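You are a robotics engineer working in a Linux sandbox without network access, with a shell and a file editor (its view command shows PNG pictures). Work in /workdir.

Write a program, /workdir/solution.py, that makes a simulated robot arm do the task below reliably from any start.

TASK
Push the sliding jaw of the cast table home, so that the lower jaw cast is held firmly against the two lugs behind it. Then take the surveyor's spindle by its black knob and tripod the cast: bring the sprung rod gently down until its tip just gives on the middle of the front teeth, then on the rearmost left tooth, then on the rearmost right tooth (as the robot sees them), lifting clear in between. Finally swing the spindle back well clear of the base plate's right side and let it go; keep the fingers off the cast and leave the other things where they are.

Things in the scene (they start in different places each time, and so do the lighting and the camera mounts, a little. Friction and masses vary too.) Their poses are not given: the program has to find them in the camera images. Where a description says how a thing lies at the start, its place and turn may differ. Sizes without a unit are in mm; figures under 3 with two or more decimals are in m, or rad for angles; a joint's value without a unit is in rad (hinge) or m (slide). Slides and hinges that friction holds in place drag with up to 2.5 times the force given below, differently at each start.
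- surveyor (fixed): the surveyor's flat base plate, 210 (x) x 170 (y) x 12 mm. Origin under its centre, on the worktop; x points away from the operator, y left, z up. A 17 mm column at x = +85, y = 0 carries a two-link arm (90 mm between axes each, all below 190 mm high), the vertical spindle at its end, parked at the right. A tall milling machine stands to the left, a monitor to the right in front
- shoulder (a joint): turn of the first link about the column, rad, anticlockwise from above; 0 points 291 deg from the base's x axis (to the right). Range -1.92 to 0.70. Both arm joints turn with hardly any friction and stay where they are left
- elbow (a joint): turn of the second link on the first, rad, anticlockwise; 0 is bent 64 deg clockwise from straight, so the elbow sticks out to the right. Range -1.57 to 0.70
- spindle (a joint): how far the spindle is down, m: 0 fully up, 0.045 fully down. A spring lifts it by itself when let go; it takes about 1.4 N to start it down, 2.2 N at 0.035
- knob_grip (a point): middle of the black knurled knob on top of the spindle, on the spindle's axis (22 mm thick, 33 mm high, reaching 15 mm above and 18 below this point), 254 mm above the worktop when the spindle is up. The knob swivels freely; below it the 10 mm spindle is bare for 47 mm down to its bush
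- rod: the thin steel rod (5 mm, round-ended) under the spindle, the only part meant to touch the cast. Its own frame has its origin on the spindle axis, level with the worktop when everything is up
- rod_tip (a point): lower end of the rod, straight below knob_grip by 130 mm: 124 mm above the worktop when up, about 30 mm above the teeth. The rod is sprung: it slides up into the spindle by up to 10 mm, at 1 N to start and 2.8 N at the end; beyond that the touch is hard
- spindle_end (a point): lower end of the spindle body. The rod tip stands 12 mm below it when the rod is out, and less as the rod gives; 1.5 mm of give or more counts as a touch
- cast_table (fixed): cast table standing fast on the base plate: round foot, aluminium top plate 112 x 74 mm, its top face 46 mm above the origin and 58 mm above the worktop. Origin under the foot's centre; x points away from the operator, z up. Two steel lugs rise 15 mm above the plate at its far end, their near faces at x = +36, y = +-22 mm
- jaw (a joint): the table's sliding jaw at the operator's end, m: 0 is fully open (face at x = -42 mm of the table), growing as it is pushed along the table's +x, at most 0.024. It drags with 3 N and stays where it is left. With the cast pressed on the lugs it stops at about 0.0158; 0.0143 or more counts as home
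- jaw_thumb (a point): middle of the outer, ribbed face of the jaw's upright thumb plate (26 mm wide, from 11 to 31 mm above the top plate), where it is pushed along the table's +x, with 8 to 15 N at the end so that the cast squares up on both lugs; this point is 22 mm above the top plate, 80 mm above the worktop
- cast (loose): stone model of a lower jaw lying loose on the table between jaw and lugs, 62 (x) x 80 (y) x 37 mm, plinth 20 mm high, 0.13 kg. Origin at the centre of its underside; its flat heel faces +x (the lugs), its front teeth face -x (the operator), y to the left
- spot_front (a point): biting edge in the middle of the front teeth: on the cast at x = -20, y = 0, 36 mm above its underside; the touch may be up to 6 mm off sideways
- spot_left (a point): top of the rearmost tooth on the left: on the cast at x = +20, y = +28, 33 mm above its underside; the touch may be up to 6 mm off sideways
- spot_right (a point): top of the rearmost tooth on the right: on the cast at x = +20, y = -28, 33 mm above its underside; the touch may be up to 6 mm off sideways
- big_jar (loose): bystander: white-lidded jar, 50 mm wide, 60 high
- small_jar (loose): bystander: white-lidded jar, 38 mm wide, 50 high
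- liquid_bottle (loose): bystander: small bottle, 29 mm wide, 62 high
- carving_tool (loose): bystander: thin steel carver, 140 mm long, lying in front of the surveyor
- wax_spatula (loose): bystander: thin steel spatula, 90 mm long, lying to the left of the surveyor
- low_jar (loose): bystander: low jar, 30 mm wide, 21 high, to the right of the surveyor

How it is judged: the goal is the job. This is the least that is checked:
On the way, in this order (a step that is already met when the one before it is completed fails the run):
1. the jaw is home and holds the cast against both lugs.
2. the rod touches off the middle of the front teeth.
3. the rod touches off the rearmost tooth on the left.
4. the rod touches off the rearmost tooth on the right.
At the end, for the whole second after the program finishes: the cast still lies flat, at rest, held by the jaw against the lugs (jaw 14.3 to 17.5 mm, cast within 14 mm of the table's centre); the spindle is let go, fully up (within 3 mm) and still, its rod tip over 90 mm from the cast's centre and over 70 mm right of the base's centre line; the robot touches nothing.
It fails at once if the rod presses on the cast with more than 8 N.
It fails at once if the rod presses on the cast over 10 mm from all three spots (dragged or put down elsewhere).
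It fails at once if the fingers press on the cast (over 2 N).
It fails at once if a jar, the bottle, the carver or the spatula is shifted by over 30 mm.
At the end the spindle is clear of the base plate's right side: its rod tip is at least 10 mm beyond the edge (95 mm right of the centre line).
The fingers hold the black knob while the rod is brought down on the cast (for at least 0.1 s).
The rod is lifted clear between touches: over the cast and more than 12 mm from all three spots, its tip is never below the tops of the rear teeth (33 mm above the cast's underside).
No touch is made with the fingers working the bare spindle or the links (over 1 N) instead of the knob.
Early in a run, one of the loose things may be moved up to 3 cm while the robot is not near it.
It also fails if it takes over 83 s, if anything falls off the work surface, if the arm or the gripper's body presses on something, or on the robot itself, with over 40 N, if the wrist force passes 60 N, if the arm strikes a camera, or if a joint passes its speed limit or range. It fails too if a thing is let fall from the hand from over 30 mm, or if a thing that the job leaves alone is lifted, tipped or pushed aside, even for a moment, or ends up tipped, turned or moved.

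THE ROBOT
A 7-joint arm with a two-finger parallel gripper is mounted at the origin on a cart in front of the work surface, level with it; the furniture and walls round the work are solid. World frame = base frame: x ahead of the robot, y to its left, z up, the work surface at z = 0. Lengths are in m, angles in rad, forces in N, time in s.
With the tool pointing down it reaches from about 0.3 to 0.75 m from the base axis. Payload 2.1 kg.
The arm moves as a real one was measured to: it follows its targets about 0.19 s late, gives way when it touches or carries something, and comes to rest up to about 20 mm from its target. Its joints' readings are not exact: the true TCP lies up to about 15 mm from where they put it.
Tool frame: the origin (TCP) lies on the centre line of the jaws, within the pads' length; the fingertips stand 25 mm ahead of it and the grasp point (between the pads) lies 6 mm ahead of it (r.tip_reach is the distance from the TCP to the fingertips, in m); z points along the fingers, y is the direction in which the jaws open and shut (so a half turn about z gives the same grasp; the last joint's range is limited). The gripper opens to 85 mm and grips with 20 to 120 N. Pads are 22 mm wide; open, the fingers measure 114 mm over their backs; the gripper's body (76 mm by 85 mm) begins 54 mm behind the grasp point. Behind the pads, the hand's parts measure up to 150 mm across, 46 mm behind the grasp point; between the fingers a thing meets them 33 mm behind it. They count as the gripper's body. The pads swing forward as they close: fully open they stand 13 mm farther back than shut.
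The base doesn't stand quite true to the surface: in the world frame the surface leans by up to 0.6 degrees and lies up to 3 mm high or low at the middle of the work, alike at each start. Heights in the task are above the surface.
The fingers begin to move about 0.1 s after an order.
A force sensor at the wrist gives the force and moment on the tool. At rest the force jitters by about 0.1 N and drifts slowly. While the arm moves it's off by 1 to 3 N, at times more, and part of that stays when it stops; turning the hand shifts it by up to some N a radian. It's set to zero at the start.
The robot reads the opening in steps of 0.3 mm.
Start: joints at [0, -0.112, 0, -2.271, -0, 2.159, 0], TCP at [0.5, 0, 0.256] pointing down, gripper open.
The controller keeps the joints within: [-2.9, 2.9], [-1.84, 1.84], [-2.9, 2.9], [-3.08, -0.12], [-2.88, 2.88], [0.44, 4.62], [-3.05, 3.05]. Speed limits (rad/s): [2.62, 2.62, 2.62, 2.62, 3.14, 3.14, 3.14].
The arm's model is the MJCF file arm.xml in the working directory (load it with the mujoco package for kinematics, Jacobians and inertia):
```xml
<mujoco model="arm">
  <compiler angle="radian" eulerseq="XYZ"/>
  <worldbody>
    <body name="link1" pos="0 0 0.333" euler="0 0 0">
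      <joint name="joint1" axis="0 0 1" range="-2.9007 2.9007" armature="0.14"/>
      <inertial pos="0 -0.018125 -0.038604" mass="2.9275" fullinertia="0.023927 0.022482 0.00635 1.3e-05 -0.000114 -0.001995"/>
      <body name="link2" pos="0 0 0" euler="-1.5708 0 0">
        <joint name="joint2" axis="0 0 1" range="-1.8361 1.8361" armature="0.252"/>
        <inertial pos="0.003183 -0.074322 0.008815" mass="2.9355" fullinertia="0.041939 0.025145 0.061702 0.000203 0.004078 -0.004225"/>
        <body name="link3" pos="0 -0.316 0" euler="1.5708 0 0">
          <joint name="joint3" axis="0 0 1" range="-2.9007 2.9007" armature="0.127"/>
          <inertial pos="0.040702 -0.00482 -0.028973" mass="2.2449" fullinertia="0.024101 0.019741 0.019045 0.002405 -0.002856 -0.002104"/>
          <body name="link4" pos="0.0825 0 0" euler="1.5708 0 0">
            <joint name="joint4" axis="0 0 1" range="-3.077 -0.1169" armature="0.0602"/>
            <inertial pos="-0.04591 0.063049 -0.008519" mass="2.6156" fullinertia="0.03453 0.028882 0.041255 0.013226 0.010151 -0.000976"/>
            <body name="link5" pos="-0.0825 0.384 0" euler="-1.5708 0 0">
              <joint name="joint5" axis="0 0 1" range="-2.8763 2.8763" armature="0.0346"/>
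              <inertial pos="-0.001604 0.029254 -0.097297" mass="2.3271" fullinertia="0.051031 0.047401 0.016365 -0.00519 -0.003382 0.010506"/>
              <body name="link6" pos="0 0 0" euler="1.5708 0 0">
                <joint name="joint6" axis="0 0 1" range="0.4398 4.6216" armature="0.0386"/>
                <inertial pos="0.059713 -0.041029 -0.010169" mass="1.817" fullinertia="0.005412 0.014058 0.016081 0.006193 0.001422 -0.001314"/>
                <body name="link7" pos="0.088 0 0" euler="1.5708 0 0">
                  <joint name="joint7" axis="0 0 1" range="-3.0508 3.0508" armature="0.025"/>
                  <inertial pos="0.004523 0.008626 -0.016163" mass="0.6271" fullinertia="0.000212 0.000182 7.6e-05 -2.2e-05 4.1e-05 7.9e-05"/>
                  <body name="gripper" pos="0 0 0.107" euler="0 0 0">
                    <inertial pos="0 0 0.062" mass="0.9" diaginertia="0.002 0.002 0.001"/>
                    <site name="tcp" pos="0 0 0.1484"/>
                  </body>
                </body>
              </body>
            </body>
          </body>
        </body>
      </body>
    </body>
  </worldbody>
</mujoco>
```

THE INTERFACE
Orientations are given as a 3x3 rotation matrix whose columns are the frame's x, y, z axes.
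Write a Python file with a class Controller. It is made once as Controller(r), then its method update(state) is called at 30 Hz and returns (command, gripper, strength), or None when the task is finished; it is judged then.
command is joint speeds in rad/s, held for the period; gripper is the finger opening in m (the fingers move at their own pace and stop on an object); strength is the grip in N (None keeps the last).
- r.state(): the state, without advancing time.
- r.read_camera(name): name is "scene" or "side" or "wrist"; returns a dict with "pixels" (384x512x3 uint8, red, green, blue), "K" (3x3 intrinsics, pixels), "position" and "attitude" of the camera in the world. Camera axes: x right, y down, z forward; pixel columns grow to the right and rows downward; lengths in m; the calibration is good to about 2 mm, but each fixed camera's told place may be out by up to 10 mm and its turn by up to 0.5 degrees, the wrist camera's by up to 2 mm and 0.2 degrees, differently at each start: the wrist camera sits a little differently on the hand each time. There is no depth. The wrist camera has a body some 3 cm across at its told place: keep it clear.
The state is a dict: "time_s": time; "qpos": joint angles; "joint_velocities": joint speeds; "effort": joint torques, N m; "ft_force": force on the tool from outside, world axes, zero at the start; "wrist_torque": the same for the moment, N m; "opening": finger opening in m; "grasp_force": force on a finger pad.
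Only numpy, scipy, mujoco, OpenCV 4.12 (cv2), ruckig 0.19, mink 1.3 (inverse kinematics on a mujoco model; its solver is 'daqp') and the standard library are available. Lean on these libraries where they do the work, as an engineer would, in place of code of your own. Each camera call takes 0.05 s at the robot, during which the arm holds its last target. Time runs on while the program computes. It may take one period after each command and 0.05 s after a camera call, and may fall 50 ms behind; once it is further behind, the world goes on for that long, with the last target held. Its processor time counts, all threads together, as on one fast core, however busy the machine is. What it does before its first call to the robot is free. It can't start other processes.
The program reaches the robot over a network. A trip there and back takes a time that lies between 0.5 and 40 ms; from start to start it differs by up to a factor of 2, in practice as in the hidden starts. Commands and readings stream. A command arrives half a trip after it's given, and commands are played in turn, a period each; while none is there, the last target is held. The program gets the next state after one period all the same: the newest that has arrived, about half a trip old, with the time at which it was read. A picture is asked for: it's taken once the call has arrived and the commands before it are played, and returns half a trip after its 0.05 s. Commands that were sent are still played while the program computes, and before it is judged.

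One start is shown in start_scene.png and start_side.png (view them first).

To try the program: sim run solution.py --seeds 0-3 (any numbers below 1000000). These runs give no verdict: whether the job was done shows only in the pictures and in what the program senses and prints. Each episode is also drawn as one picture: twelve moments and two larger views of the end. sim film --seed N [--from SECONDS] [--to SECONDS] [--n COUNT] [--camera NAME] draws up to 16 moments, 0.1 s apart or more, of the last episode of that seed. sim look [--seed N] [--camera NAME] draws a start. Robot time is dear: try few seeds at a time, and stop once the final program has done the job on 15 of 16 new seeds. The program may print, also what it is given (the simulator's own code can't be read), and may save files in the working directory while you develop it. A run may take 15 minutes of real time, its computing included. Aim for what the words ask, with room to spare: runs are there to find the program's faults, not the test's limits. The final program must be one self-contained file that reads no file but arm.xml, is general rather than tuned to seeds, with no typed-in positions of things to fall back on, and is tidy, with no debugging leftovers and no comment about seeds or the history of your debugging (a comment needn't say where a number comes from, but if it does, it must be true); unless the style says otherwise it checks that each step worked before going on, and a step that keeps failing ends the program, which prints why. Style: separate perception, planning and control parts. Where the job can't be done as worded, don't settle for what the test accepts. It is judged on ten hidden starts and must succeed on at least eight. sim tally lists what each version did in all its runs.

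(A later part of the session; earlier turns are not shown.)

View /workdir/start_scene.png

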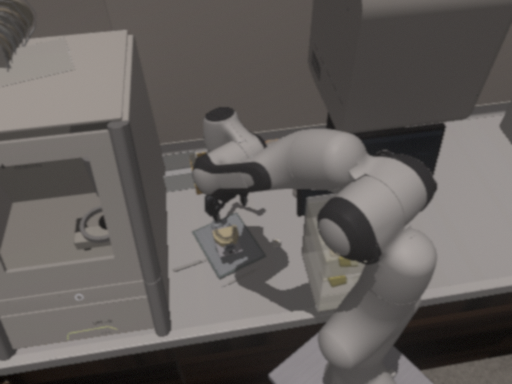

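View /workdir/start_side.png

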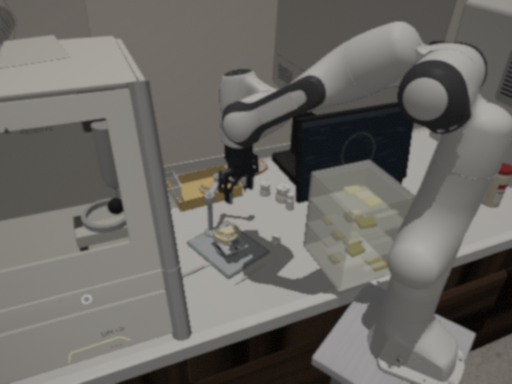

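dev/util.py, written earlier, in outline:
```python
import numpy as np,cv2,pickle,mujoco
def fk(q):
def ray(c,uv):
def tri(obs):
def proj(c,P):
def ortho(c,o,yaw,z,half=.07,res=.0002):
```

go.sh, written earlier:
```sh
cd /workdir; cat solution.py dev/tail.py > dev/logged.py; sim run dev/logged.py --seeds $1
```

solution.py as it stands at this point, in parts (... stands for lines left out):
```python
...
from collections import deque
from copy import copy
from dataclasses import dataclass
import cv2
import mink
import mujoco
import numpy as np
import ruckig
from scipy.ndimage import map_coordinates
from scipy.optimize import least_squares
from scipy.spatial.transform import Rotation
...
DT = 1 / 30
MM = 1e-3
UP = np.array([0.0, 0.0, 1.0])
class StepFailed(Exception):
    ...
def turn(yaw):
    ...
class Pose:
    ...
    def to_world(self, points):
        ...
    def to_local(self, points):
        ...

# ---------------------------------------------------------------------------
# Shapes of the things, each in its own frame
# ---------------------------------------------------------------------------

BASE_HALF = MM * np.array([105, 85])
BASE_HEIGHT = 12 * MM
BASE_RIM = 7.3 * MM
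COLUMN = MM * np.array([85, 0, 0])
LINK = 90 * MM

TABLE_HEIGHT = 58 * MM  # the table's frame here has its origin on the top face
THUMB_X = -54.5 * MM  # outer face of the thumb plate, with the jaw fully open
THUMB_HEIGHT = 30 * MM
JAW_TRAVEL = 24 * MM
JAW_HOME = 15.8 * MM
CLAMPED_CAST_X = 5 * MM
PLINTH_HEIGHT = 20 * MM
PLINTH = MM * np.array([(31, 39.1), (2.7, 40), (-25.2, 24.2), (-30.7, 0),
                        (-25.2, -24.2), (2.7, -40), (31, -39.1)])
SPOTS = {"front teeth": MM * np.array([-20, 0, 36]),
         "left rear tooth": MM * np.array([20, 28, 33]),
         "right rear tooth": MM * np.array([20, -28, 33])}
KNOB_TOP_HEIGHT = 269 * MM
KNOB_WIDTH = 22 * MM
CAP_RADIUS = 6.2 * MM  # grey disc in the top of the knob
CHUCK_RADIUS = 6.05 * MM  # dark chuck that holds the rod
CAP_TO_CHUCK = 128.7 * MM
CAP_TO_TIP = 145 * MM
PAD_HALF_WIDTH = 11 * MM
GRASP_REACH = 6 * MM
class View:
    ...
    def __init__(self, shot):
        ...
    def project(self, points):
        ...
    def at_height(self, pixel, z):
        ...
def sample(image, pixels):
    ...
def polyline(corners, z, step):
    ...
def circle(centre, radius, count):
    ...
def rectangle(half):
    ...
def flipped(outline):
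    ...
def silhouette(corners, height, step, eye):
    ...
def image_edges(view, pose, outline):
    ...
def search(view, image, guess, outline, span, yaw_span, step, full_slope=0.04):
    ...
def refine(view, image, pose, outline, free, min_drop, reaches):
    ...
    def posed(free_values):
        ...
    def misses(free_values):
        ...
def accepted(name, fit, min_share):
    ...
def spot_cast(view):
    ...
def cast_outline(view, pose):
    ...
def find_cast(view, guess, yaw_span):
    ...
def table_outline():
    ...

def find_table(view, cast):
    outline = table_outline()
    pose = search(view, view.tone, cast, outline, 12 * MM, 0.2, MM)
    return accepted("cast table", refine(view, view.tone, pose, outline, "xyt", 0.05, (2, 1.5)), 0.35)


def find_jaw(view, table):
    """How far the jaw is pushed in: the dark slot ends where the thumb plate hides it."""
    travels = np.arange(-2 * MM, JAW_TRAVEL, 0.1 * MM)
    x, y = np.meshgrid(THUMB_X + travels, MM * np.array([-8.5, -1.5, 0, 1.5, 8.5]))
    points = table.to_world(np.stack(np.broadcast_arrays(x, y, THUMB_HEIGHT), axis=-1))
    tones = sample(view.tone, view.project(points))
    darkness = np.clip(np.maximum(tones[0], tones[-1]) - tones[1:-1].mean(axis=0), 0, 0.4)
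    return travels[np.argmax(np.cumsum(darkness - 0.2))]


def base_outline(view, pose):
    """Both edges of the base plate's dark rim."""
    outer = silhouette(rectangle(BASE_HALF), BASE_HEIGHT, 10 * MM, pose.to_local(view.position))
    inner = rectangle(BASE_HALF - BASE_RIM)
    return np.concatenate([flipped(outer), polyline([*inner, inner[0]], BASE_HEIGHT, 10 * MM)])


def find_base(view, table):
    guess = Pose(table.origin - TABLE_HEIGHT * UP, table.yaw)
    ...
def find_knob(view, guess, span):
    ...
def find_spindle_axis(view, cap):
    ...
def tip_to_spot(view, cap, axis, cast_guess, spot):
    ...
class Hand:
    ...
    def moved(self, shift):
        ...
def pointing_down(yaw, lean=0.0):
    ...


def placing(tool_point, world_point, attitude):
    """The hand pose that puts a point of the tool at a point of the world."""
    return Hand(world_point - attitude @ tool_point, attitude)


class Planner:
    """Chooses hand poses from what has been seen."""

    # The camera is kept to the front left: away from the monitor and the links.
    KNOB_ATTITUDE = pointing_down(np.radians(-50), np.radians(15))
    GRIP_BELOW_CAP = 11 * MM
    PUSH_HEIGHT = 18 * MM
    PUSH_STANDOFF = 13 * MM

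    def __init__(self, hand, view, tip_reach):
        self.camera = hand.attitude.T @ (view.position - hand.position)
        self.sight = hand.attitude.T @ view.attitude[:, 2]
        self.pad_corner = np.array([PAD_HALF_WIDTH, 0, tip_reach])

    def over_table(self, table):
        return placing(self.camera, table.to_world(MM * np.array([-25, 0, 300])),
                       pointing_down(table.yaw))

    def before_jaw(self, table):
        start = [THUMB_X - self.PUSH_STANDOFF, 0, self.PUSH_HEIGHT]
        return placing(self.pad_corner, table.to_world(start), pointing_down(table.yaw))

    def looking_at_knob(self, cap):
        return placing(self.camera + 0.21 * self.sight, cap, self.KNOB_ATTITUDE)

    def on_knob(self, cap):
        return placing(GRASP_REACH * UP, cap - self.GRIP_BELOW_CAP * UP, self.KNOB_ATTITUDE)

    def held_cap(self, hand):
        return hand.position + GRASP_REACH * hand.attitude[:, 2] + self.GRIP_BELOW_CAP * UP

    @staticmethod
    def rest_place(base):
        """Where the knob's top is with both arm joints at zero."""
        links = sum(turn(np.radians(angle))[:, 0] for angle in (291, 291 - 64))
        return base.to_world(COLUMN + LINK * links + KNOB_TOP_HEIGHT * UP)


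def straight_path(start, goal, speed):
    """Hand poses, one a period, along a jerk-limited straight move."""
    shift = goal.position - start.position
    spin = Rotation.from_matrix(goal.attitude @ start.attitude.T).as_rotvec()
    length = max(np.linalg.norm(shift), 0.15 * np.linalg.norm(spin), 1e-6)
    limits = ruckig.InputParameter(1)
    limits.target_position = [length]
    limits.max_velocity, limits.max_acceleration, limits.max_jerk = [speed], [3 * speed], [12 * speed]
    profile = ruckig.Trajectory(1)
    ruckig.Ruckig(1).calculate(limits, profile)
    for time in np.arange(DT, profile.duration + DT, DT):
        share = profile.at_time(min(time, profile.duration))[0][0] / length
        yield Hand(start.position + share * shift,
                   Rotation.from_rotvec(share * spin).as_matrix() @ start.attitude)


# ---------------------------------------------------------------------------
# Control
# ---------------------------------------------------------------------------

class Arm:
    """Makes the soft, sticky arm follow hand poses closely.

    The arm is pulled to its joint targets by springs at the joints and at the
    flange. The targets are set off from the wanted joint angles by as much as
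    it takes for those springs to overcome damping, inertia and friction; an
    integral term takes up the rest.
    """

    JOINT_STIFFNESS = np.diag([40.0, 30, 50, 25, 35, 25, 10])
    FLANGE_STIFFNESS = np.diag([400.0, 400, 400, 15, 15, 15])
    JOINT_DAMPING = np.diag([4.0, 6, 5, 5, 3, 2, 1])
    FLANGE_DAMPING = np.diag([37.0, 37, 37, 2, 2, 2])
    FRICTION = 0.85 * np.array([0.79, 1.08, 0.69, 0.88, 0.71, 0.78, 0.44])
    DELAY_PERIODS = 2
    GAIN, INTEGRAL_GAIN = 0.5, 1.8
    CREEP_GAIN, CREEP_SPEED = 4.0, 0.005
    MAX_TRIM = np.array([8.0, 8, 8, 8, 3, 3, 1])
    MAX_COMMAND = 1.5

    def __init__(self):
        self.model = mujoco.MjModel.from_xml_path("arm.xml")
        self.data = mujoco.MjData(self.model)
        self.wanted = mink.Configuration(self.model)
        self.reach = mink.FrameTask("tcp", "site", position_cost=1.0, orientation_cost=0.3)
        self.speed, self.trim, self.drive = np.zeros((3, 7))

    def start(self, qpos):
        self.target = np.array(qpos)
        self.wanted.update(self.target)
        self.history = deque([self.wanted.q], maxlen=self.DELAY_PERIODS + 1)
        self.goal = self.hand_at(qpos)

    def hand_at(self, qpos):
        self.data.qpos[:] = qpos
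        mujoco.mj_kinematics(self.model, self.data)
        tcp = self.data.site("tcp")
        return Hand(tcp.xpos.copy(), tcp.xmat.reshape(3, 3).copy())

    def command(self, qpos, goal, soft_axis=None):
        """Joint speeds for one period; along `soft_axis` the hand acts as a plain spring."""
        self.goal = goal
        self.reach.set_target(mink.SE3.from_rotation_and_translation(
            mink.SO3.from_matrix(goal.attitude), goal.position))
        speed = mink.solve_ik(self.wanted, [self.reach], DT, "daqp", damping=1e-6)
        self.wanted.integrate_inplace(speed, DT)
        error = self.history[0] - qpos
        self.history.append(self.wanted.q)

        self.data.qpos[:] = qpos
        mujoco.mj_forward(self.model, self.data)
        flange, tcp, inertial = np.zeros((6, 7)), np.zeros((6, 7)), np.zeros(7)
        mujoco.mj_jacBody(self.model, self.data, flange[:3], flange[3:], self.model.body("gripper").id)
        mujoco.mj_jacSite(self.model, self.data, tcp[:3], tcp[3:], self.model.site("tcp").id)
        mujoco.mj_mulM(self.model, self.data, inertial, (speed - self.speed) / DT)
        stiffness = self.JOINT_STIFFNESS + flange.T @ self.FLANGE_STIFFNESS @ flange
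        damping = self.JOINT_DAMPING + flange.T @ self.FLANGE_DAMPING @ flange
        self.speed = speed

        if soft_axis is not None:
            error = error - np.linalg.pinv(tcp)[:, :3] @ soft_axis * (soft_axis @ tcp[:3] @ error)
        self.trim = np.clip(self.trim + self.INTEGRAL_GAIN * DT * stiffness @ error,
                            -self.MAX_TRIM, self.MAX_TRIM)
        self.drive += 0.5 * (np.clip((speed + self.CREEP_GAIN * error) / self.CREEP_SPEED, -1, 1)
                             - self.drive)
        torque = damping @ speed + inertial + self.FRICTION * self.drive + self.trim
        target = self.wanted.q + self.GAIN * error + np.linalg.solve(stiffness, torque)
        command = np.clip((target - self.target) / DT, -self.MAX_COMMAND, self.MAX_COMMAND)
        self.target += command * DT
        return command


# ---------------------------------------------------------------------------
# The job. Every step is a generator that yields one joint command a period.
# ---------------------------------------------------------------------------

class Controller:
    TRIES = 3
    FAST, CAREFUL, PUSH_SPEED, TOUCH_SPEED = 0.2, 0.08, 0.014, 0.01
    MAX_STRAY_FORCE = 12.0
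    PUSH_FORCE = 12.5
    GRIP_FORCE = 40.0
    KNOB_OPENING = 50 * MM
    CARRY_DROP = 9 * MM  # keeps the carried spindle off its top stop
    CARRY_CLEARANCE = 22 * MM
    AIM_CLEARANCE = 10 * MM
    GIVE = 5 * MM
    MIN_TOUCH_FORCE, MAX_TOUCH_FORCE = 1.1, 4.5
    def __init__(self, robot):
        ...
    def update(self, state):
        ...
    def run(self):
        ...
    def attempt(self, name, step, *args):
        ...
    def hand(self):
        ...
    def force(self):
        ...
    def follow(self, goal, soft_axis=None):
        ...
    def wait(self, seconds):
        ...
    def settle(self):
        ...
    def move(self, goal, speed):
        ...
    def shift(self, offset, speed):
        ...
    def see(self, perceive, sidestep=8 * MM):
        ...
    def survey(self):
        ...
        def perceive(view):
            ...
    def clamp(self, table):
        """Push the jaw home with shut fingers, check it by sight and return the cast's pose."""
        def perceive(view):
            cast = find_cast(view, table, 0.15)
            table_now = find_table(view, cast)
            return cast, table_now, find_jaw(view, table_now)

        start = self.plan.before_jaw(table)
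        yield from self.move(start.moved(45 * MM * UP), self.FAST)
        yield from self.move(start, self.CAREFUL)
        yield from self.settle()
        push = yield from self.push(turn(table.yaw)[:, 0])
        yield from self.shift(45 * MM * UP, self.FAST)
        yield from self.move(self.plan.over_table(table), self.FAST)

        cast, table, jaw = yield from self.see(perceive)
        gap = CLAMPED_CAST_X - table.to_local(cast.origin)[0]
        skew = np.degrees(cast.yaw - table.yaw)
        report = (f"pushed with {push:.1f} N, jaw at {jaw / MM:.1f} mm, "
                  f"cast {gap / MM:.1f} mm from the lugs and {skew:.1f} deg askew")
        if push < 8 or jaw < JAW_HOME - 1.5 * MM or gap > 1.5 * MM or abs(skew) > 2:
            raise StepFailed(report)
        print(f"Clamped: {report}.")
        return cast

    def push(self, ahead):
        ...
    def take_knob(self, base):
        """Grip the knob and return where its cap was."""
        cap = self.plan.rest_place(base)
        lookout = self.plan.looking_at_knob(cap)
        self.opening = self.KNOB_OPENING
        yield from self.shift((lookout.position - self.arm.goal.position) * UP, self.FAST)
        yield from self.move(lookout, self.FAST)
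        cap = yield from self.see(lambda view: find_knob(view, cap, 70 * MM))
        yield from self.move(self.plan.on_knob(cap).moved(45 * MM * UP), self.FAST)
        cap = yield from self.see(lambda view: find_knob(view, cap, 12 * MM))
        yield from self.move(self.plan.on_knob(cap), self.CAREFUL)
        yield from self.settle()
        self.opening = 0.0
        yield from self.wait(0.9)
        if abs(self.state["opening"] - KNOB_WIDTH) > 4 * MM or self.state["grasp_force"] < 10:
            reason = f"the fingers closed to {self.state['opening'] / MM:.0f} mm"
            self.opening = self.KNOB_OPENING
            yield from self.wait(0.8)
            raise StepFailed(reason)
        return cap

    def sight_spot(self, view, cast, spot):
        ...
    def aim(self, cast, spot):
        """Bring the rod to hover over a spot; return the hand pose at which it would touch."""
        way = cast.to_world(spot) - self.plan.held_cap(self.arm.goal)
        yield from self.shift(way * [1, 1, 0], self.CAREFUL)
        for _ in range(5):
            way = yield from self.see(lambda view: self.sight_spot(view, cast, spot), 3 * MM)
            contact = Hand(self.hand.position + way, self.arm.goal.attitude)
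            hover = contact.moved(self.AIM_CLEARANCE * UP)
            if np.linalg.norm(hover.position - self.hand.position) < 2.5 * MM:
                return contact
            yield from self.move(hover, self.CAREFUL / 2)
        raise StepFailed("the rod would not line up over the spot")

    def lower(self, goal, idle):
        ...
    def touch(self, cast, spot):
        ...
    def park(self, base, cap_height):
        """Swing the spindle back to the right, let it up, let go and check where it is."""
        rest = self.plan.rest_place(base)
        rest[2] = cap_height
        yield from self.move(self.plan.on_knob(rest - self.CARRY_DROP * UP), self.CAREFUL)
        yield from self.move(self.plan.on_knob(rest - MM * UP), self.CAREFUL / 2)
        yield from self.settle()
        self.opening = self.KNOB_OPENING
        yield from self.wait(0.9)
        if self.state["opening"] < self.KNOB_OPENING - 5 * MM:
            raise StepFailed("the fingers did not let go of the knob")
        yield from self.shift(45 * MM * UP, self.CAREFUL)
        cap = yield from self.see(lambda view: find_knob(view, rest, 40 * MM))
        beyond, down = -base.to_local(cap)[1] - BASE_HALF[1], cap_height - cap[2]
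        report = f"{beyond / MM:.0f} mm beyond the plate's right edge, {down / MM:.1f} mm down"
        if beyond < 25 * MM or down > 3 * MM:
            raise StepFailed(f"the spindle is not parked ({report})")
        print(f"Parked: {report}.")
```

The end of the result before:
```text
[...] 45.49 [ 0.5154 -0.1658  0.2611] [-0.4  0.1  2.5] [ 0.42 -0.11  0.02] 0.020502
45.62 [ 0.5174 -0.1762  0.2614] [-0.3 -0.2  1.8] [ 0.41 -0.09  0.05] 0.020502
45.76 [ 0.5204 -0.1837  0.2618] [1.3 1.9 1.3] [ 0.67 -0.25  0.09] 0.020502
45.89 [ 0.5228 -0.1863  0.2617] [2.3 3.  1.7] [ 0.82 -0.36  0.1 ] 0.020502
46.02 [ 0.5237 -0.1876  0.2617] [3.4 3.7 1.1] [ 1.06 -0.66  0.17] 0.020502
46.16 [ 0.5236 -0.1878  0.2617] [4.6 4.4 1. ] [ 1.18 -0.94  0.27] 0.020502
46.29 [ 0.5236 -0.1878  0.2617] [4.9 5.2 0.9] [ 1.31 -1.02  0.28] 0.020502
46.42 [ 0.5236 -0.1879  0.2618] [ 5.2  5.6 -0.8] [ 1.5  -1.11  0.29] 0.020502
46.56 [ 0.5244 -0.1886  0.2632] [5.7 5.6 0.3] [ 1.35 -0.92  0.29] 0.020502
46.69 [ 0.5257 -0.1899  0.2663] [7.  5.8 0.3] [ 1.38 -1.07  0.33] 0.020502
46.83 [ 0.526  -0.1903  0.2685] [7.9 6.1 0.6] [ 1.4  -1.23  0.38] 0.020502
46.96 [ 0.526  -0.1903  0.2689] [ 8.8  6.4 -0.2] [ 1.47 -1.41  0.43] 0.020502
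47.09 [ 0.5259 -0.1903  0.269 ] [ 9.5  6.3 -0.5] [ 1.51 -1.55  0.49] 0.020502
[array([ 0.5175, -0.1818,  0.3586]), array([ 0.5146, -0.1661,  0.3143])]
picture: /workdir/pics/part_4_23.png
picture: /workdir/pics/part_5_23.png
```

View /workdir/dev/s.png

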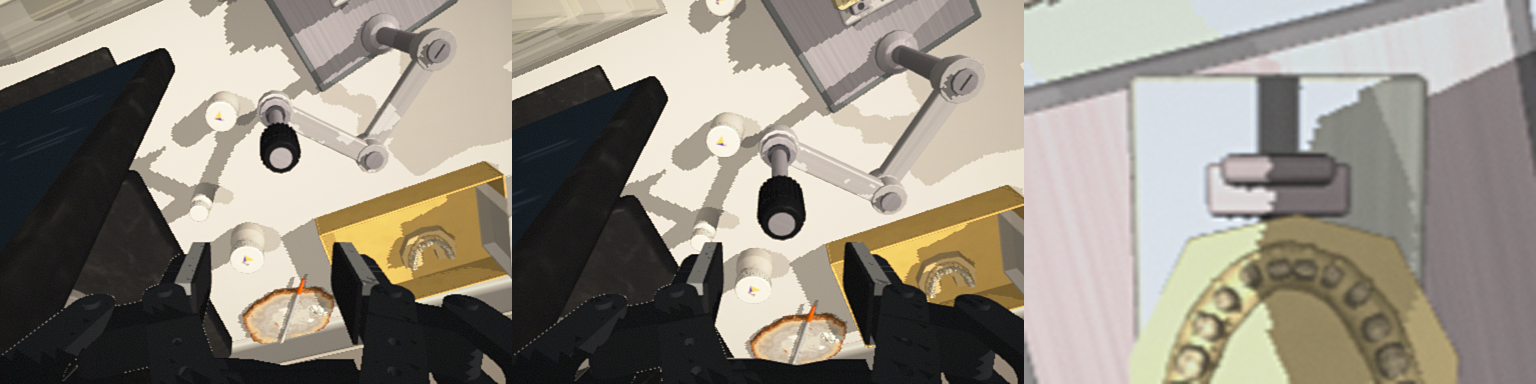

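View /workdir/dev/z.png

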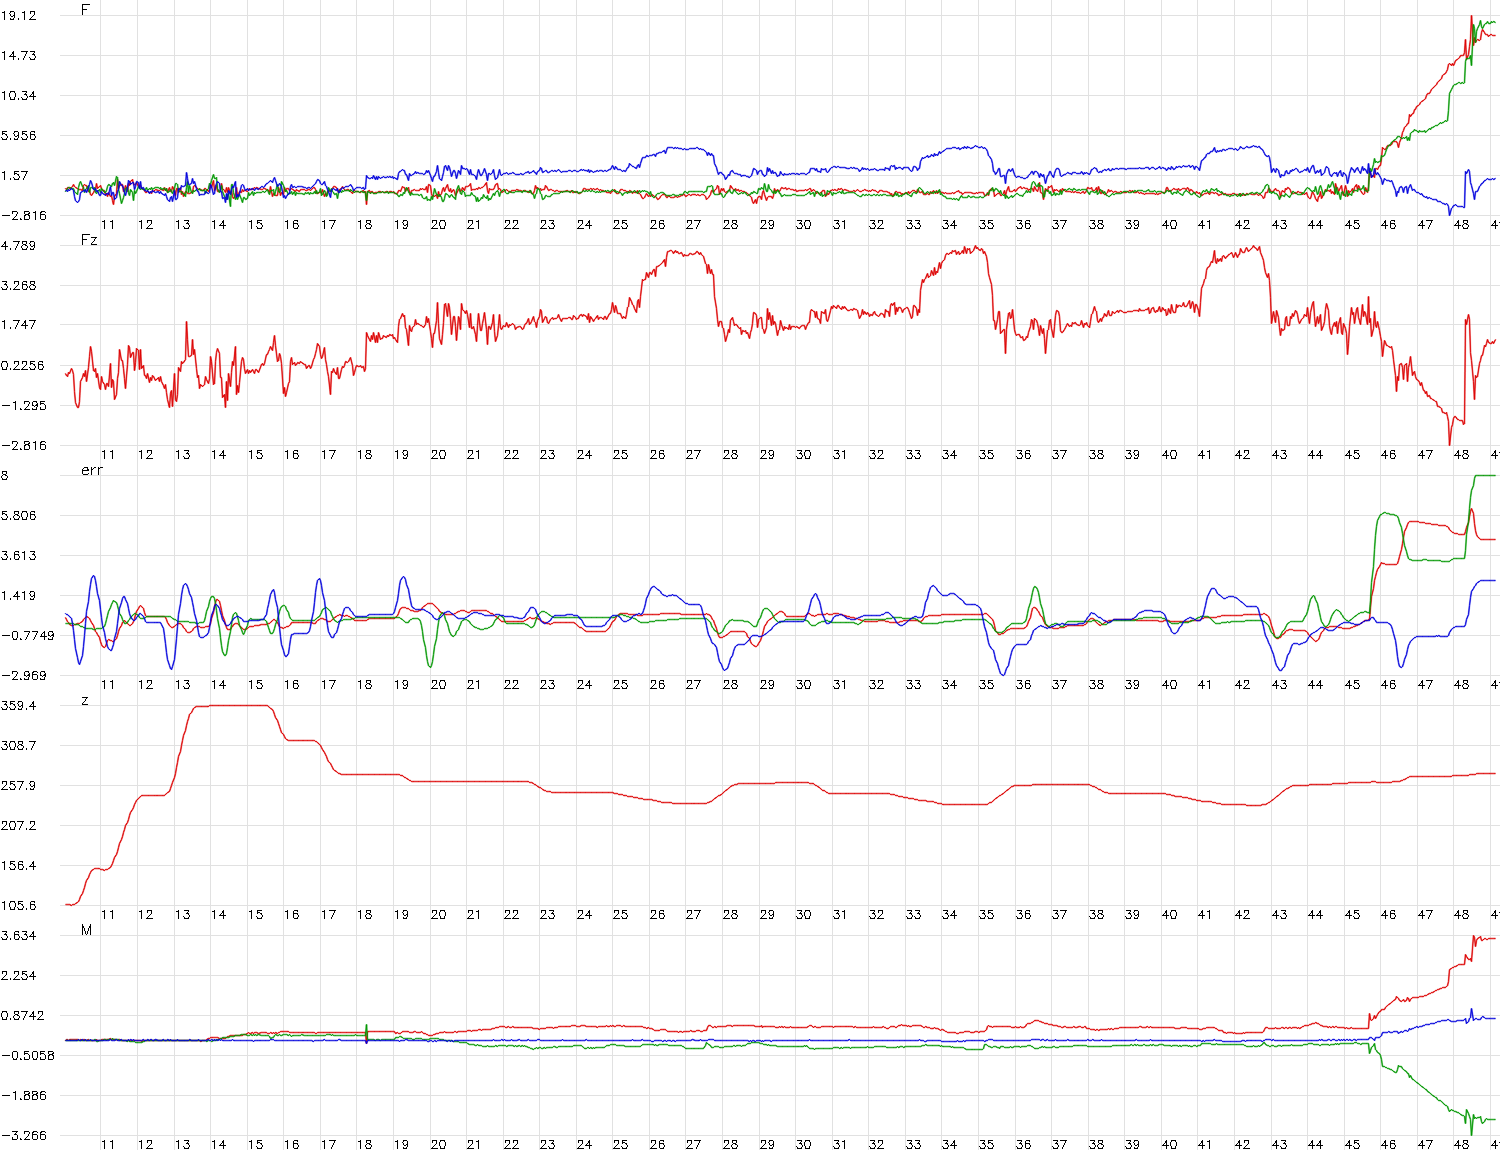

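```bash
cd /workdir/dev; python - <<'E'
import sys;sys.path.insert(0,'..')
from util import *
from solution import *
import glob
ims=[]
for f in sorted(glob.glob('data/r_*.pkl')):
    log,pics,G=pickle.load(open(f,'rb'));v=View(pics[1][1]);t=find_table(v,find_cast(v,spot_cast(v),.25));b=find_base(v,t)
    p=fk(pics[4][2]['qpos'])[0];print(f,'base',b.origin[:2],np.degrees(b.yaw).round(),'knob',p[:2],b.to_local(p)[:2])
log,pics,G=pickle.load(open('data/r_57421.pkl','rb'));l0,p0=pickle.load(open('data/p1_0.pkl','rb'));l1,p1,_=pickle.load(open('data/r_59462.pkl','rb'))
C=[pics[3][1],pics[4][1],p0[6][1],p1[3][1]]
cv2.imwrite('s.png',np.vstack([np.hstack([cv2.resize(((c['pixels'][:,:,::-1]/255.)**.45*255).astype('u1'),None,fx=1.5,fy=1.5) for c in C[i:i+2]]) for i in (0,2)]))
E
```

View /workdir/dev/s.png

View /workdir/pics/part_4_23.png

```text
data/r_42588.pkl base [ 0.6058 -0.1039] -16.0 knob [ 0.5995 -0.2162] [ 0.0247 -0.1097]
data/r_44704.pkl base [ 0.5713 -0.0704] -9.0 knob [ 0.6236 -0.2179] [ 0.0741 -0.1379]
data/r_48487.pkl base [ 0.5622 -0.0448] -12.0 knob [ 0.5742 -0.1622] [ 0.0361 -0.1124]
data/r_53026.pkl base [0.5021 0.066 ] 2.0 knob [ 0.552  -0.0624] [ 0.0462 -0.1297]
data/r_57421.pkl base [ 0.506  -0.0357] -15.0 knob [ 0.5146 -0.1661] [ 0.0418 -0.1238]
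data/r_59449.pkl base [ 0.5825 -0.0512] -15.0 knob [ 0.5994 -0.1898] [ 0.0527 -0.1294]
data/r_59456.pkl base [ 0.5303 -0.0565] -4.0 knob [ 0.5765 -0.1938] [ 0.0559 -0.1336]
data/r_59462.pkl base [ 0.5475 -0.0408] 1.0 knob [ 0.6135 -0.178 ] [ 0.0635 -0.1384]
data/r_96331.pkl base [0.5067 0.0042] -11.0 knob [ 0.555  -0.1477] [ 0.0761 -0.1401]
```

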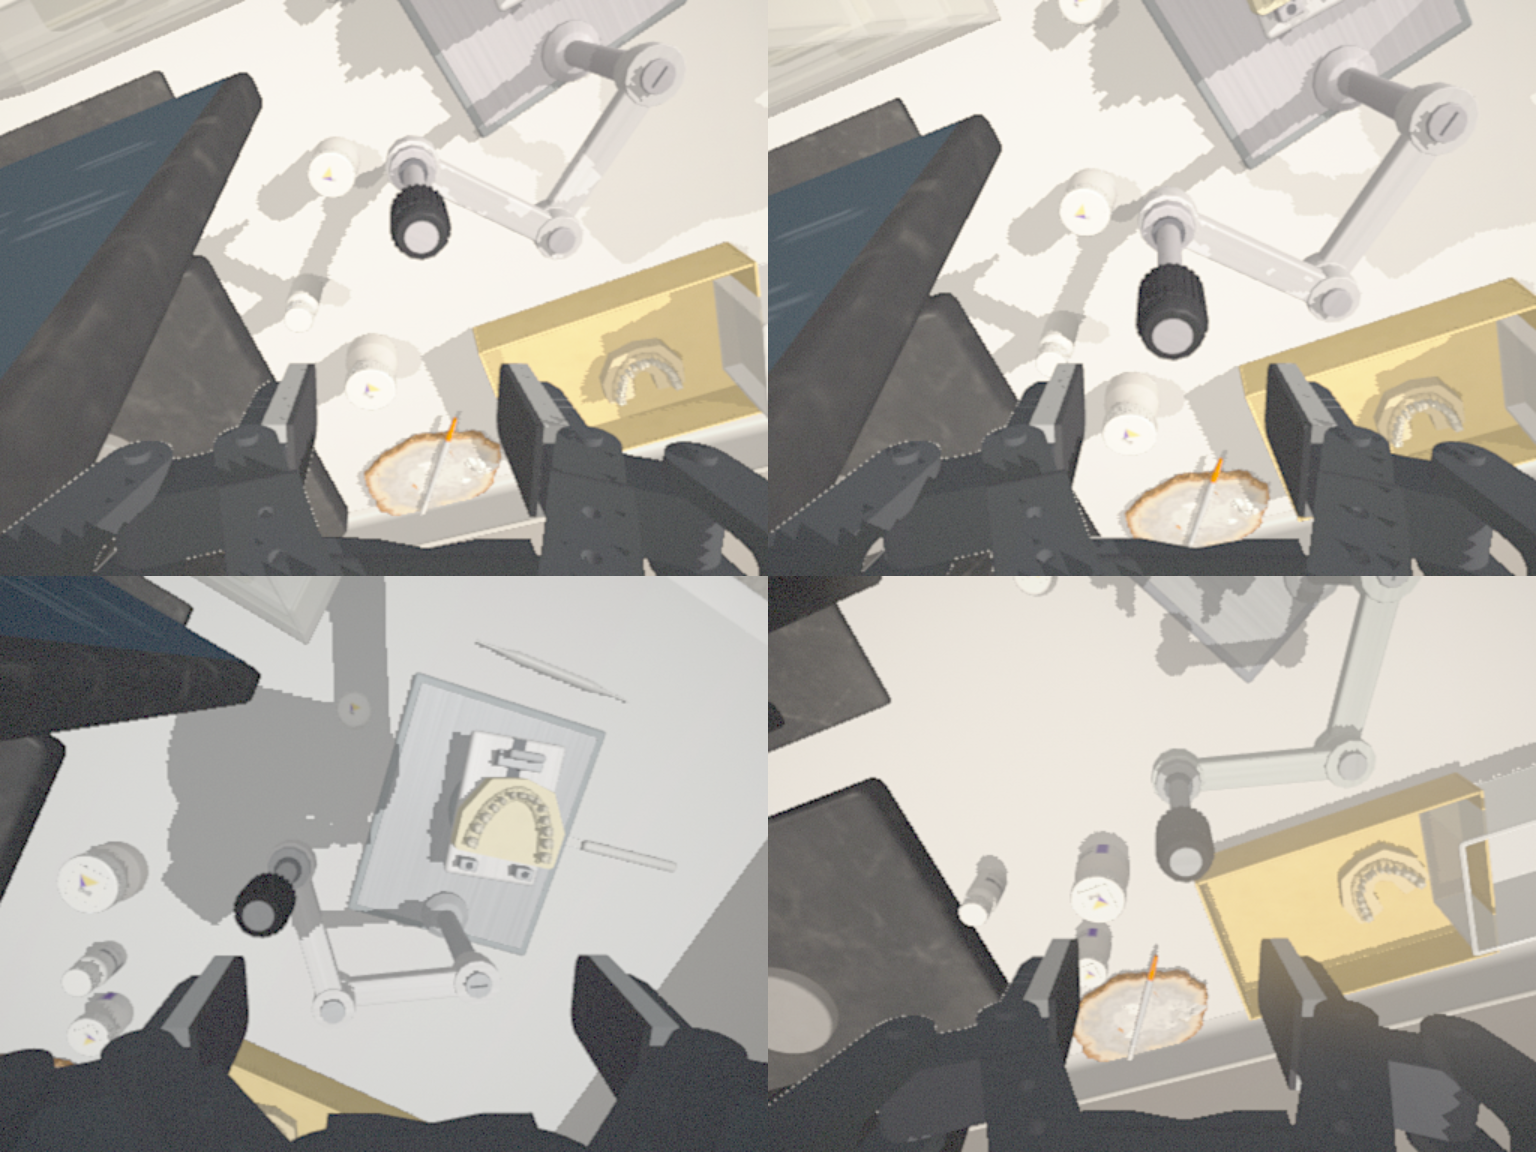

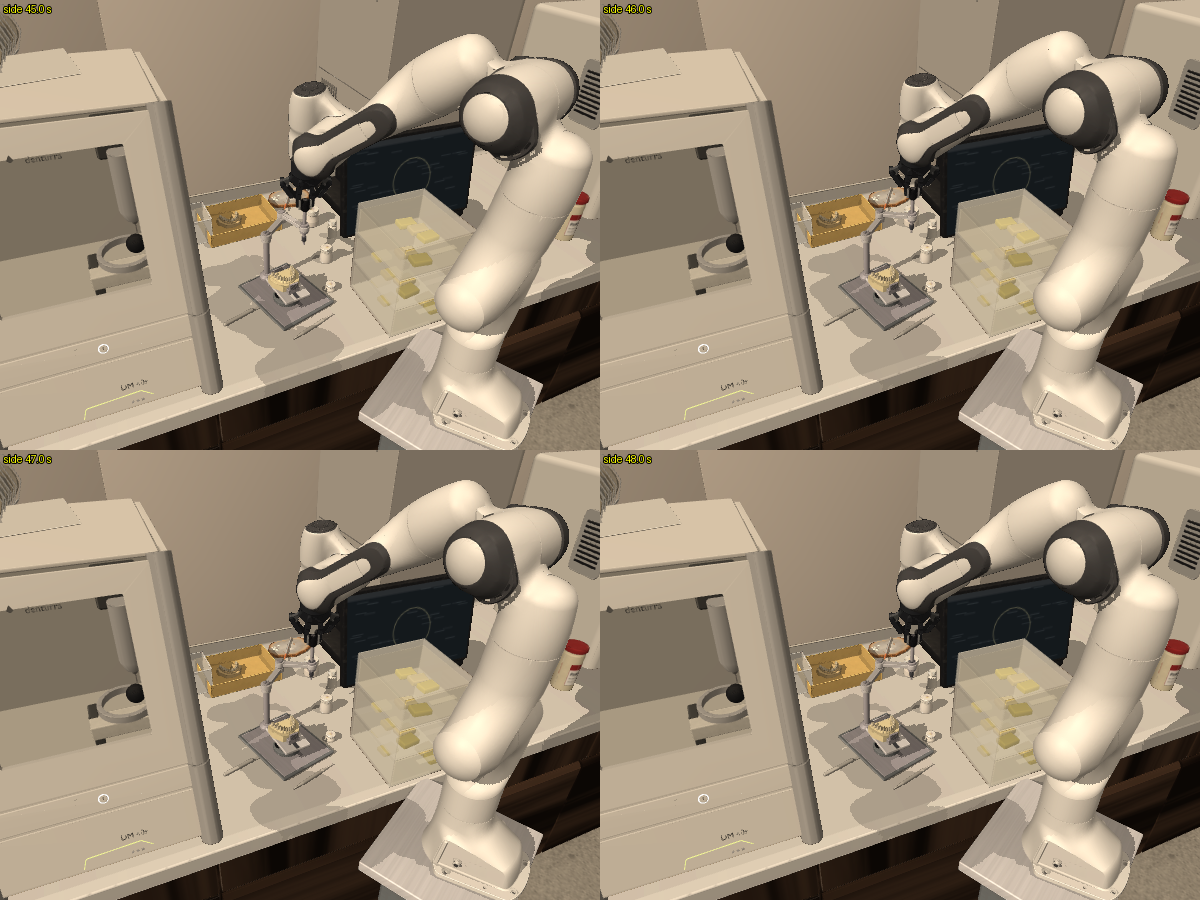

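```bash
cd /workdir/dev; python - <<'E'
import sys;sys.path.insert(0,'..')
from util import *
from solution import *
log,pics,G=pickle.load(open('data/r_57421.pkl','rb'));l0,p0=pickle.load(open('data/p1_0.pkl','rb'))
def plane(c,a,b): n=np.cross(ray(c,np.array(a)/1.5),ray(c,np.array(b)/1.5));n/=np.linalg.norm(n);return n,n@c['position']
def line(ps):
    return [np.r_[np.linalg.lstsq(np.array([n[:2] for n,d in ps]),np.array([d-n[2]*z for n,d in ps]),rcond=None)[0],z] for z in (.12,.3,.4)]
R=line([plane(pics[3][1],(262,102),(105,445)),plane(pics[4][1],(233,148),(102,445)),plane(p0[6][1],(255,124),(0,161))]);print(R)
F=line([plane(pics[3][1],(235,75),(0,372)),plane(pics[4][1],(207,116),(0,378)),plane(p0[6][1],(250,86),(0,59))]);print(F)
d=np.array([-.55,-.83,0]);M=np.array([L[0]+(L[2]-L[0])*u+d*s for L in (R,F) for u in np.linspace(.4,1.05,40) for s in np.arange(0,.15,.005)])
def box(x,y,z0,z1): return np.array([(a,b,c) for a in np.linspace(-x,x,5) for b in np.linspace(-y,y,9) for c in np.linspace(z0,z1,8)])
def cyl(r,z0,z1): return np.array([(r*np.cos(a),r*np.sin(a),c) for a in np.linspace(0,6.28,24) for c in np.linspace(z0,z1,10)])
H=np.vstack([box(.014,.04,-.02,.025),box(.02,.068,-.07,-.03),cyl(.043,-.15,-.05),cyl(.055,-.25,-.15),box(.015,.015,-.015,.015)+[-.065,0,-.117]])
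from scipy.spatial import cKDTree
T=cKDTree(M)
for name,k in (('contact',(.518,-.180,.261)),('s23',(.5146,-.166,.27)),('a',(.495,-.15,.27)),('b',(.505,-.18,.27)),('c',(.54,-.21,.27)),('d',(.55,-.225,.27))):
    print(name,[(y,round(T.query(H@pointing_down(np.radians(y),np.radians(15)).T+k)[0].min()*1e3)) for y in (-50,-80,-100,-115,-130,-145)])
E
```

```text
[array([ 0.4365, -0.1965,  0.12  ]), array([ 0.4481, -0.1581,  0.3   ]), array([ 0.4545, -0.1367,  0.4   ])]
[array([ 0.4281, -0.0867,  0.12  ]), array([ 0.4342, -0.1984,  0.3   ]), array([ 0.4376, -0.2604,  0.4   ])]
contact [(-50, 2), (-80, 1), (-100, 5), (-115, 5), (-130, 17), (-145, 34)]
s23 [(-50, 1), (-80, 2), (-100, 2), (-115, 9), (-130, 25), (-145, 34)]
a [(-50, 1), (-80, 1), (-100, 8), (-115, 10), (-130, 14), (-145, 16)]
b [(-50, 1), (-80, 2), (-100, 1), (-115, 5), (-130, 10), (-145, 21)]
c [(-50, 8), (-80, 31), (-100, 31), (-115, 37), (-130, 37), (-145, 43)]
d [(-50, 16), (-80, 43), (-100, 47), (-115, 49), (-130, 53), (-145, 56)]
```

```bash
cd /workdir/dev; python - <<'E'
import sys;sys.path.insert(0,'..')
from util import *
from solution import *
log,pics,G=pickle.load(open('data/r_57421.pkl','rb'));l0,p0=pickle.load(open('data/p1_0.pkl','rb'))
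def plane(c,a,b): n=np.cross(ray(c,np.array(a)/1.5),ray(c,np.array(b)/1.5));n/=np.linalg.norm(n);return n,n@c['position']
C=tri([(pics[3][1],np.array((262,102))/1.5),(pics[4][1],np.array((233,148))/1.5),(p0[6][1],np.array((255,124))/1.5),(p0[3][1],np.array((55,140))/1.5)]);print(C)
back=np.array([.863,-.505,0]);K=[]
for n,dd in [plane(pics[3][1],(262,102),(105,445)),plane(pics[4][1],(233,148),(102,445)),plane(p0[6][1],(255,124),(0,161))]:
    K.append(-n[2]/(n@back));print('lean',K[-1],n@C-dd)
k=np.mean(K);print([C+(z-C[2])*(UP+k*back) for z in (.3,.35,.4)])
d=np.array([-.505,-.863,0]);M=np.array([C+(z-C[2])*(UP+k*back)+d*s-back*t for t in (0,.02) for z in np.linspace(.24,.40,40) for s in np.arange(0,.15,.005)])
def box(x,y,z0,z1): return np.array([(a,b,c) for a in np.linspace(-x,x,5) for b in np.linspace(-y,y,9) for c in np.linspace(z0,z1,8)])
def cyl(r,z0,z1): return np.array([(r*np.cos(a),r*np.sin(a),c) for a in np.linspace(0,6.28,24) for c in np.linspace(z0,z1,10)])
H=np.vstack([box(.014,.04,-.02,.025),box(.02,.068,-.07,-.03),cyl(.043,-.15,-.05),cyl(.055,-.25,-.15),box(.015,.015,-.015,.015)+[-.065,0,-.117]])
from scipy.spatial import cKDTree
T=cKDTree(M)
for name,k in (('contact',(.518,-.180,.261)),('s23',(.5146,-.166,.27)),('a',(.495,-.15,.27)),('b',(.505,-.18,.27)),('c',(.54,-.21,.27)),('d',(.55,-.225,.27)),('park',(.554,-.183,.26))):
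    print(name,[(y,round(T.query(H@pointing_down(np.radians(y),np.radians(15)).T+k)[0].min()*1e3)) for y in (-50,-80,-100,-115,-130,-145)])
E
```

```text
[ 0.4385 -0.2022  0.1367]
lean 0.11868228332356083 0.0004645769117984089
lean 0.1387102137079556 0.000877485982067272
lean 0.11551558141405056 0.00031964815164531313
[array([ 0.456 , -0.2125,  0.3   ]), array([ 0.4614, -0.2156,  0.35  ]), array([ 0.4667, -0.2187,  0.4   ])]
contact [(-50, 2), (-80, 9), (-100, 25), (-115, 36), (-130, 39), (-145, 40)]
s23 [(-50, 5), (-80, 17), (-100, 37), (-115, 44), (-130, 45), (-145, 45)]
a [(-50, 8), (-80, 31), (-100, 41), (-115, 45), (-130, 45), (-145, 44)]
b [(-50, 1), (-80, 1), (-100, 20), (-115, 28), (-130, 29), (-145, 29)]
c [(-50, 9), (-80, 11), (-100, 15), (-115, 27), (-130, 45), (-145, 50)]
d [(-50, 13), (-80, 19), (-100, 22), (-115, 28), (-130, 41), (-145, 58)]
park [(-50, 25), (-80, 33), (-100, 42), (-115, 57), (-130, 70), (-145, 71)]
```

```bash
cd /workdir; python - <<'E'
s=open('solution.py').read()
def rep(a,b):
    global s
    assert s.count(a)==1,a
    s=s.replace(a,b)
rep('''COLUMN = MM * np.array([85, 0, 0])
LINK = 90 * MM
''','')
a=s.index("def find_jaw");b=s.index("def base_outline")
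s=s[:a]+'''def find_jaw(view, table):
    """How far the jaw is pushed in: the dark slot ends where the thumb plate hides it."""
    travels = np.arange(-2 * MM, JAW_TRAVEL, 0.1 * MM)
    x, y = np.meshgrid(THUMB_X + travels, MM * np.array([-6.3, 6.3, -2.8, 2.8]))
    points = table.to_world(np.stack(np.broadcast_arrays(x, y, THUMB_HEIGHT), axis=-1))
    beside, within = np.split(sample(view.tone, view.project(points)), 2)
    slot_likeness = np.clip((beside - within) / 0.35, 0, 1).mean(axis=0)
    end = np.argmax(np.cumsum(slot_likeness - 0.55))
    if end in (0, len(travels) - 1):
        raise StepFailed("the jaw is not seen clearly")
    return travels[end]


'''+s[b:]
a=s.index("class Planner:");b=s.index("def straight_path")
s=s[:a]+'''class Planner:
    """Chooses hand poses from what has been seen."""

    # The wrist leans so that the camera sees past the bush to the chuck. Right of the
    # plate it leans away from the monitor, with the hand's flat side towards it; over
    # the cast it leans to the front left, clear of the links and the milling machine.
    BESIDE_PLATE = pointing_down(np.radians(-125), np.radians(15))
    OVER_CAST = pointing_down(np.radians(-50), np.radians(15))
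    GRIP_BELOW_CAP = 11 * MM
    PUSH_HEIGHT = 18 * MM
    PUSH_STANDOFF = 13 * MM

    def __init__(self, hand, view, tip_reach):
        self.camera = hand.attitude.T @ (view.position - hand.position)
        self.pad_corner = np.array([PAD_HALF_WIDTH, 0, tip_reach])

    def over_table(self, table):
        return placing(self.camera, table.to_world(MM * np.array([-25, 0, 300])),
                       pointing_down(table.yaw))

    def before_jaw(self, table):
        start = [THUMB_X - self.PUSH_STANDOFF, 0, self.PUSH_HEIGHT]
        return placing(self.pad_corner, table.to_world(start), pointing_down(table.yaw))

    def on_knob(self, cap, attitude=BESIDE_PLATE):
        return placing(GRASP_REACH * UP, cap - self.GRIP_BELOW_CAP * UP, attitude)

    def held_cap(self, hand):
        return hand.position + GRASP_REACH * hand.attitude[:, 2] + self.GRIP_BELOW_CAP * UP

    def over_spot(self, hand, spot):
        """Carries the held knob, at its present height, to above a point."""
        return self.on_knob(np.r_[spot[:2], self.held_cap(hand)[2]], self.OVER_CAST)

    @staticmethod
    def knob_search_centre(base):
        """Middle of the region right of the plate in which the knob is looked for."""
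        return base.to_world([55 * MM, -BASE_HALF[1] - 35 * MM, KNOB_TOP_HEIGHT])

    @staticmethod
    def parking_place(base, cap_height):
        """Abreast of the column, which is well clear of both the plate and the monitor."""
        return np.r_[base.to_world([COLUMN_X, -BASE_HALF[1] - 45 * MM, 0])[:2], cap_height]


'''+s[b:]
rep("BASE_RIM = 7.3 * MM\n","BASE_RIM = 7.3 * MM\nCOLUMN_X = 85 * MM\n")
rep('''        cap = self.plan.rest_place(base)
        lookout = self.plan.looking_at_knob(cap)
''','''        cap = self.plan.knob_search_centre(base)
        lookout = self.plan.on_knob(cap).moved(85 * MM * UP)
''')
rep('''        way = cast.to_world(spot) - self.plan.held_cap(self.arm.goal)
        yield from self.shift(way * [1, 1, 0], self.CAREFUL)
''','''        yield from self.move(self.plan.over_spot(self.arm.goal, cast.to_world(spot)), self.CAREFUL)
''')
rep('''        rest = self.plan.rest_place(base)
        rest[2] = cap_height
''','''        rest = self.plan.parking_place(base, cap_height)
''')
rep("MAX_STRAY_FORCE = 12.0","MAX_STRAY_FORCE = 8.0")
rep("if push < 8 or jaw < JAW_HOME - 1.5 * MM or gap > 1.5 * MM or abs(skew) > 2:","if push < 8 or max(abs(jaw - JAW_HOME), gap) > 1.7 * MM or abs(skew) > 2:")
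open('solution.py','w').write(s)
E
cd dev; python - <<'E'
import sys;sys.path.insert(0,'..')
from util import *
from solution import *
import glob
for f in sorted(glob.glob('data/r_*.pkl')):
    log,pics,G=pickle.load(open(f,'rb'));o=[]
    for i in (1,2):
        v=View(pics[i][1]);c=find_cast(v,spot_cast(v),.25);t=find_table(v,c);o+=[find_jaw(v,t)*1e3,t.to_local(c.origin)[0]*1e3]
    print(f,np.round(o,1))
E
sh go.sh 23,28,8,41 | grep -v drawn
```

```text
seed 23: ran (52.88 s, 0.55 s of it while the program computed)
  peaks (forces smoothed over 0.04 s; joint_speed as a share of its limit): {'wrist_N': 13.39, 'joint_speed': 0.43}
  printed:
    Clamped: pushed with 11.8 N, jaw at 15.8 mm, cast 0.5 mm from the lugs and 0.4 deg askew.
       at touch, tip to spot [-0.5  0.5  4.1] t 28.4583
    Touched: 4.2 mm past the tooth's top, force up by 1.9 N.
       at touch, tip to spot [-0.4  0.2  3.9] t 35.9833
    Touched: 4.2 mm past the tooth's top, force up by 2.0 N.
       at touch, tip to spot [-0.5  0.2  4.3] t 43.5667
    Touched: 4.1 mm past the tooth's top, force up by 1.9 N.
    Parked: 46 mm beyond the plate's right edge, -1.5 mm down.
    Done.
    {'cast': [0.99, 0.95, 0.68, 0.64, 0.63, 0.98, 0.92, 0.89, 0.96, 0.92, 0.91], 'cast table': [0.74, 0.78], 'base plate': [0.62], 'knob': 0.98, 'chuck': [1.0]}
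    /workdir/dev/data/r_57421.pkl
seed 28: ran (52.9 s, 0.51 s of it while the program computed)
  peaks (forces smoothed over 0.04 s; joint_speed as a share of its limit): {'wrist_N': 14.24, 'joint_speed': 0.43}
  printed:
    Clamped: pushed with 12.0 N, jaw at 15.6 mm, cast 0.4 mm from the lugs and -0.2 deg askew.
       at touch, tip to spot [-0.4  0.4  4. ] t 28.5333
    Touched: 4.3 mm past the tooth's top, force up by 2.4 N.
       at touch, tip to spot [-0.2 -0.4  3.6] t 36.1833
    Touched: 4.3 mm past the tooth's top, force up by 2.2 N.
       at touch, tip to spot [-0.2  0.4  4.2] t 43.7333
    Touched: 4.2 mm past the tooth's top, force up by 1.6 N.
    Parked: 45 mm beyond the plate's right edge, -1.5 mm down.
    Done.
    {'cast': [0.94, 0.97, 0.7, 0.68, 0.69, 0.88, 0.88, 0.84, 0.97, 0.97, 0.97], 'cast table': [0.78, 0.74], 'base plate': [0.68], 'knob': 1.0, 'chuck': [0.89]}
    /workdir/dev/data/r_68155.pkl
seed 8: ran (53.38 s, 0.78 s of it while the program computed)
  peaks (forces smoothed over 0.04 s; joint_speed as a share of its limit): {'wrist_N': 12.97, 'joint_speed': 0.43}
  printed:
    Clamped: pushed with 11.5 N, jaw at 15.9 mm, cast 0.3 mm from the lugs and -0.0 deg askew.
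       at touch, tip to spot [-0.5  0.4  4. ] t 29.1
    Touched: 4.1 mm past the tooth's top, force up by 2.5 N.
       at touch, tip to spot [-0.4 -0.1  4. ] t 36.725
    Touched: 4.1 mm past the tooth's top, force up by 2.4 N.
       at touch, tip to spot [-0.2 -0.1  3.9] t 44.2083
    Touched: 4.2 mm past the tooth's top, force up by 2.8 N.
    Parked: 45 mm beyond the plate's right edge, -1.3 mm down.
    Done.
    {'cast': [1.0, 0.98, 0.68, 0.66, 0.68, 0.99, 0.92, 0.87, 0.98, 0.98, 0.96], 'cast table': [0.64, 0.67], 'base plate': [0.65], 'knob': 0.98, 'chuck': [1.0]}
    /workdir/dev/data/r_12545.pkl
seed 41: ran (53.18 s, 0.52 s of it while the program computed)
  peaks (forces smoothed over 0.04 s; joint_speed as a share of its limit): {'wrist_N': 13.72, 'joint_speed': 0.44}
  printed:
    Clamped: pushed with 11.6 N, jaw at 15.4 mm, cast 0.9 mm from the lugs and -0.0 deg askew.
       at touch, tip to spot [-0.1  0.1  3.9] t 28.6083
    Touched: 4.2 mm past the tooth's top, force up by 2.0 N.
       at touch, tip to spot [-0.3  0.4  5.3] t 36.4917
    Touched: 4.0 mm past the tooth's top, force up by 3.0 N.
       at touch, tip to spot [ 0.  -0.2  4. ] t 44.0083
    Touched: 4.3 mm past the tooth's top, force up by 2.1 N.
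    Parked: 47 mm beyond the plate's right edge, -0.3 mm down.
    Done.
    {'cast': [0.99, 0.99, 0.73, 0.7, 0.69, 0.92, 0.72, 0.8, 0.95, 0.94, 0.89], 'cast table': [0.78, 0.77], 'base plate': [0.61], 'knob': 0.98, 'chuck': [1.0]}
    /workdir/dev/data/r_53026.pkl
4 run
Traceback (most recent call last):
  File "<stdin>", line 8, in <module>
  File "/workdir/dev/../solution.py", line 276, in find_jaw
    raise StepFailed("the jaw is not seen clearly")
solution.StepFailed: the jaw is not seen clearly
```

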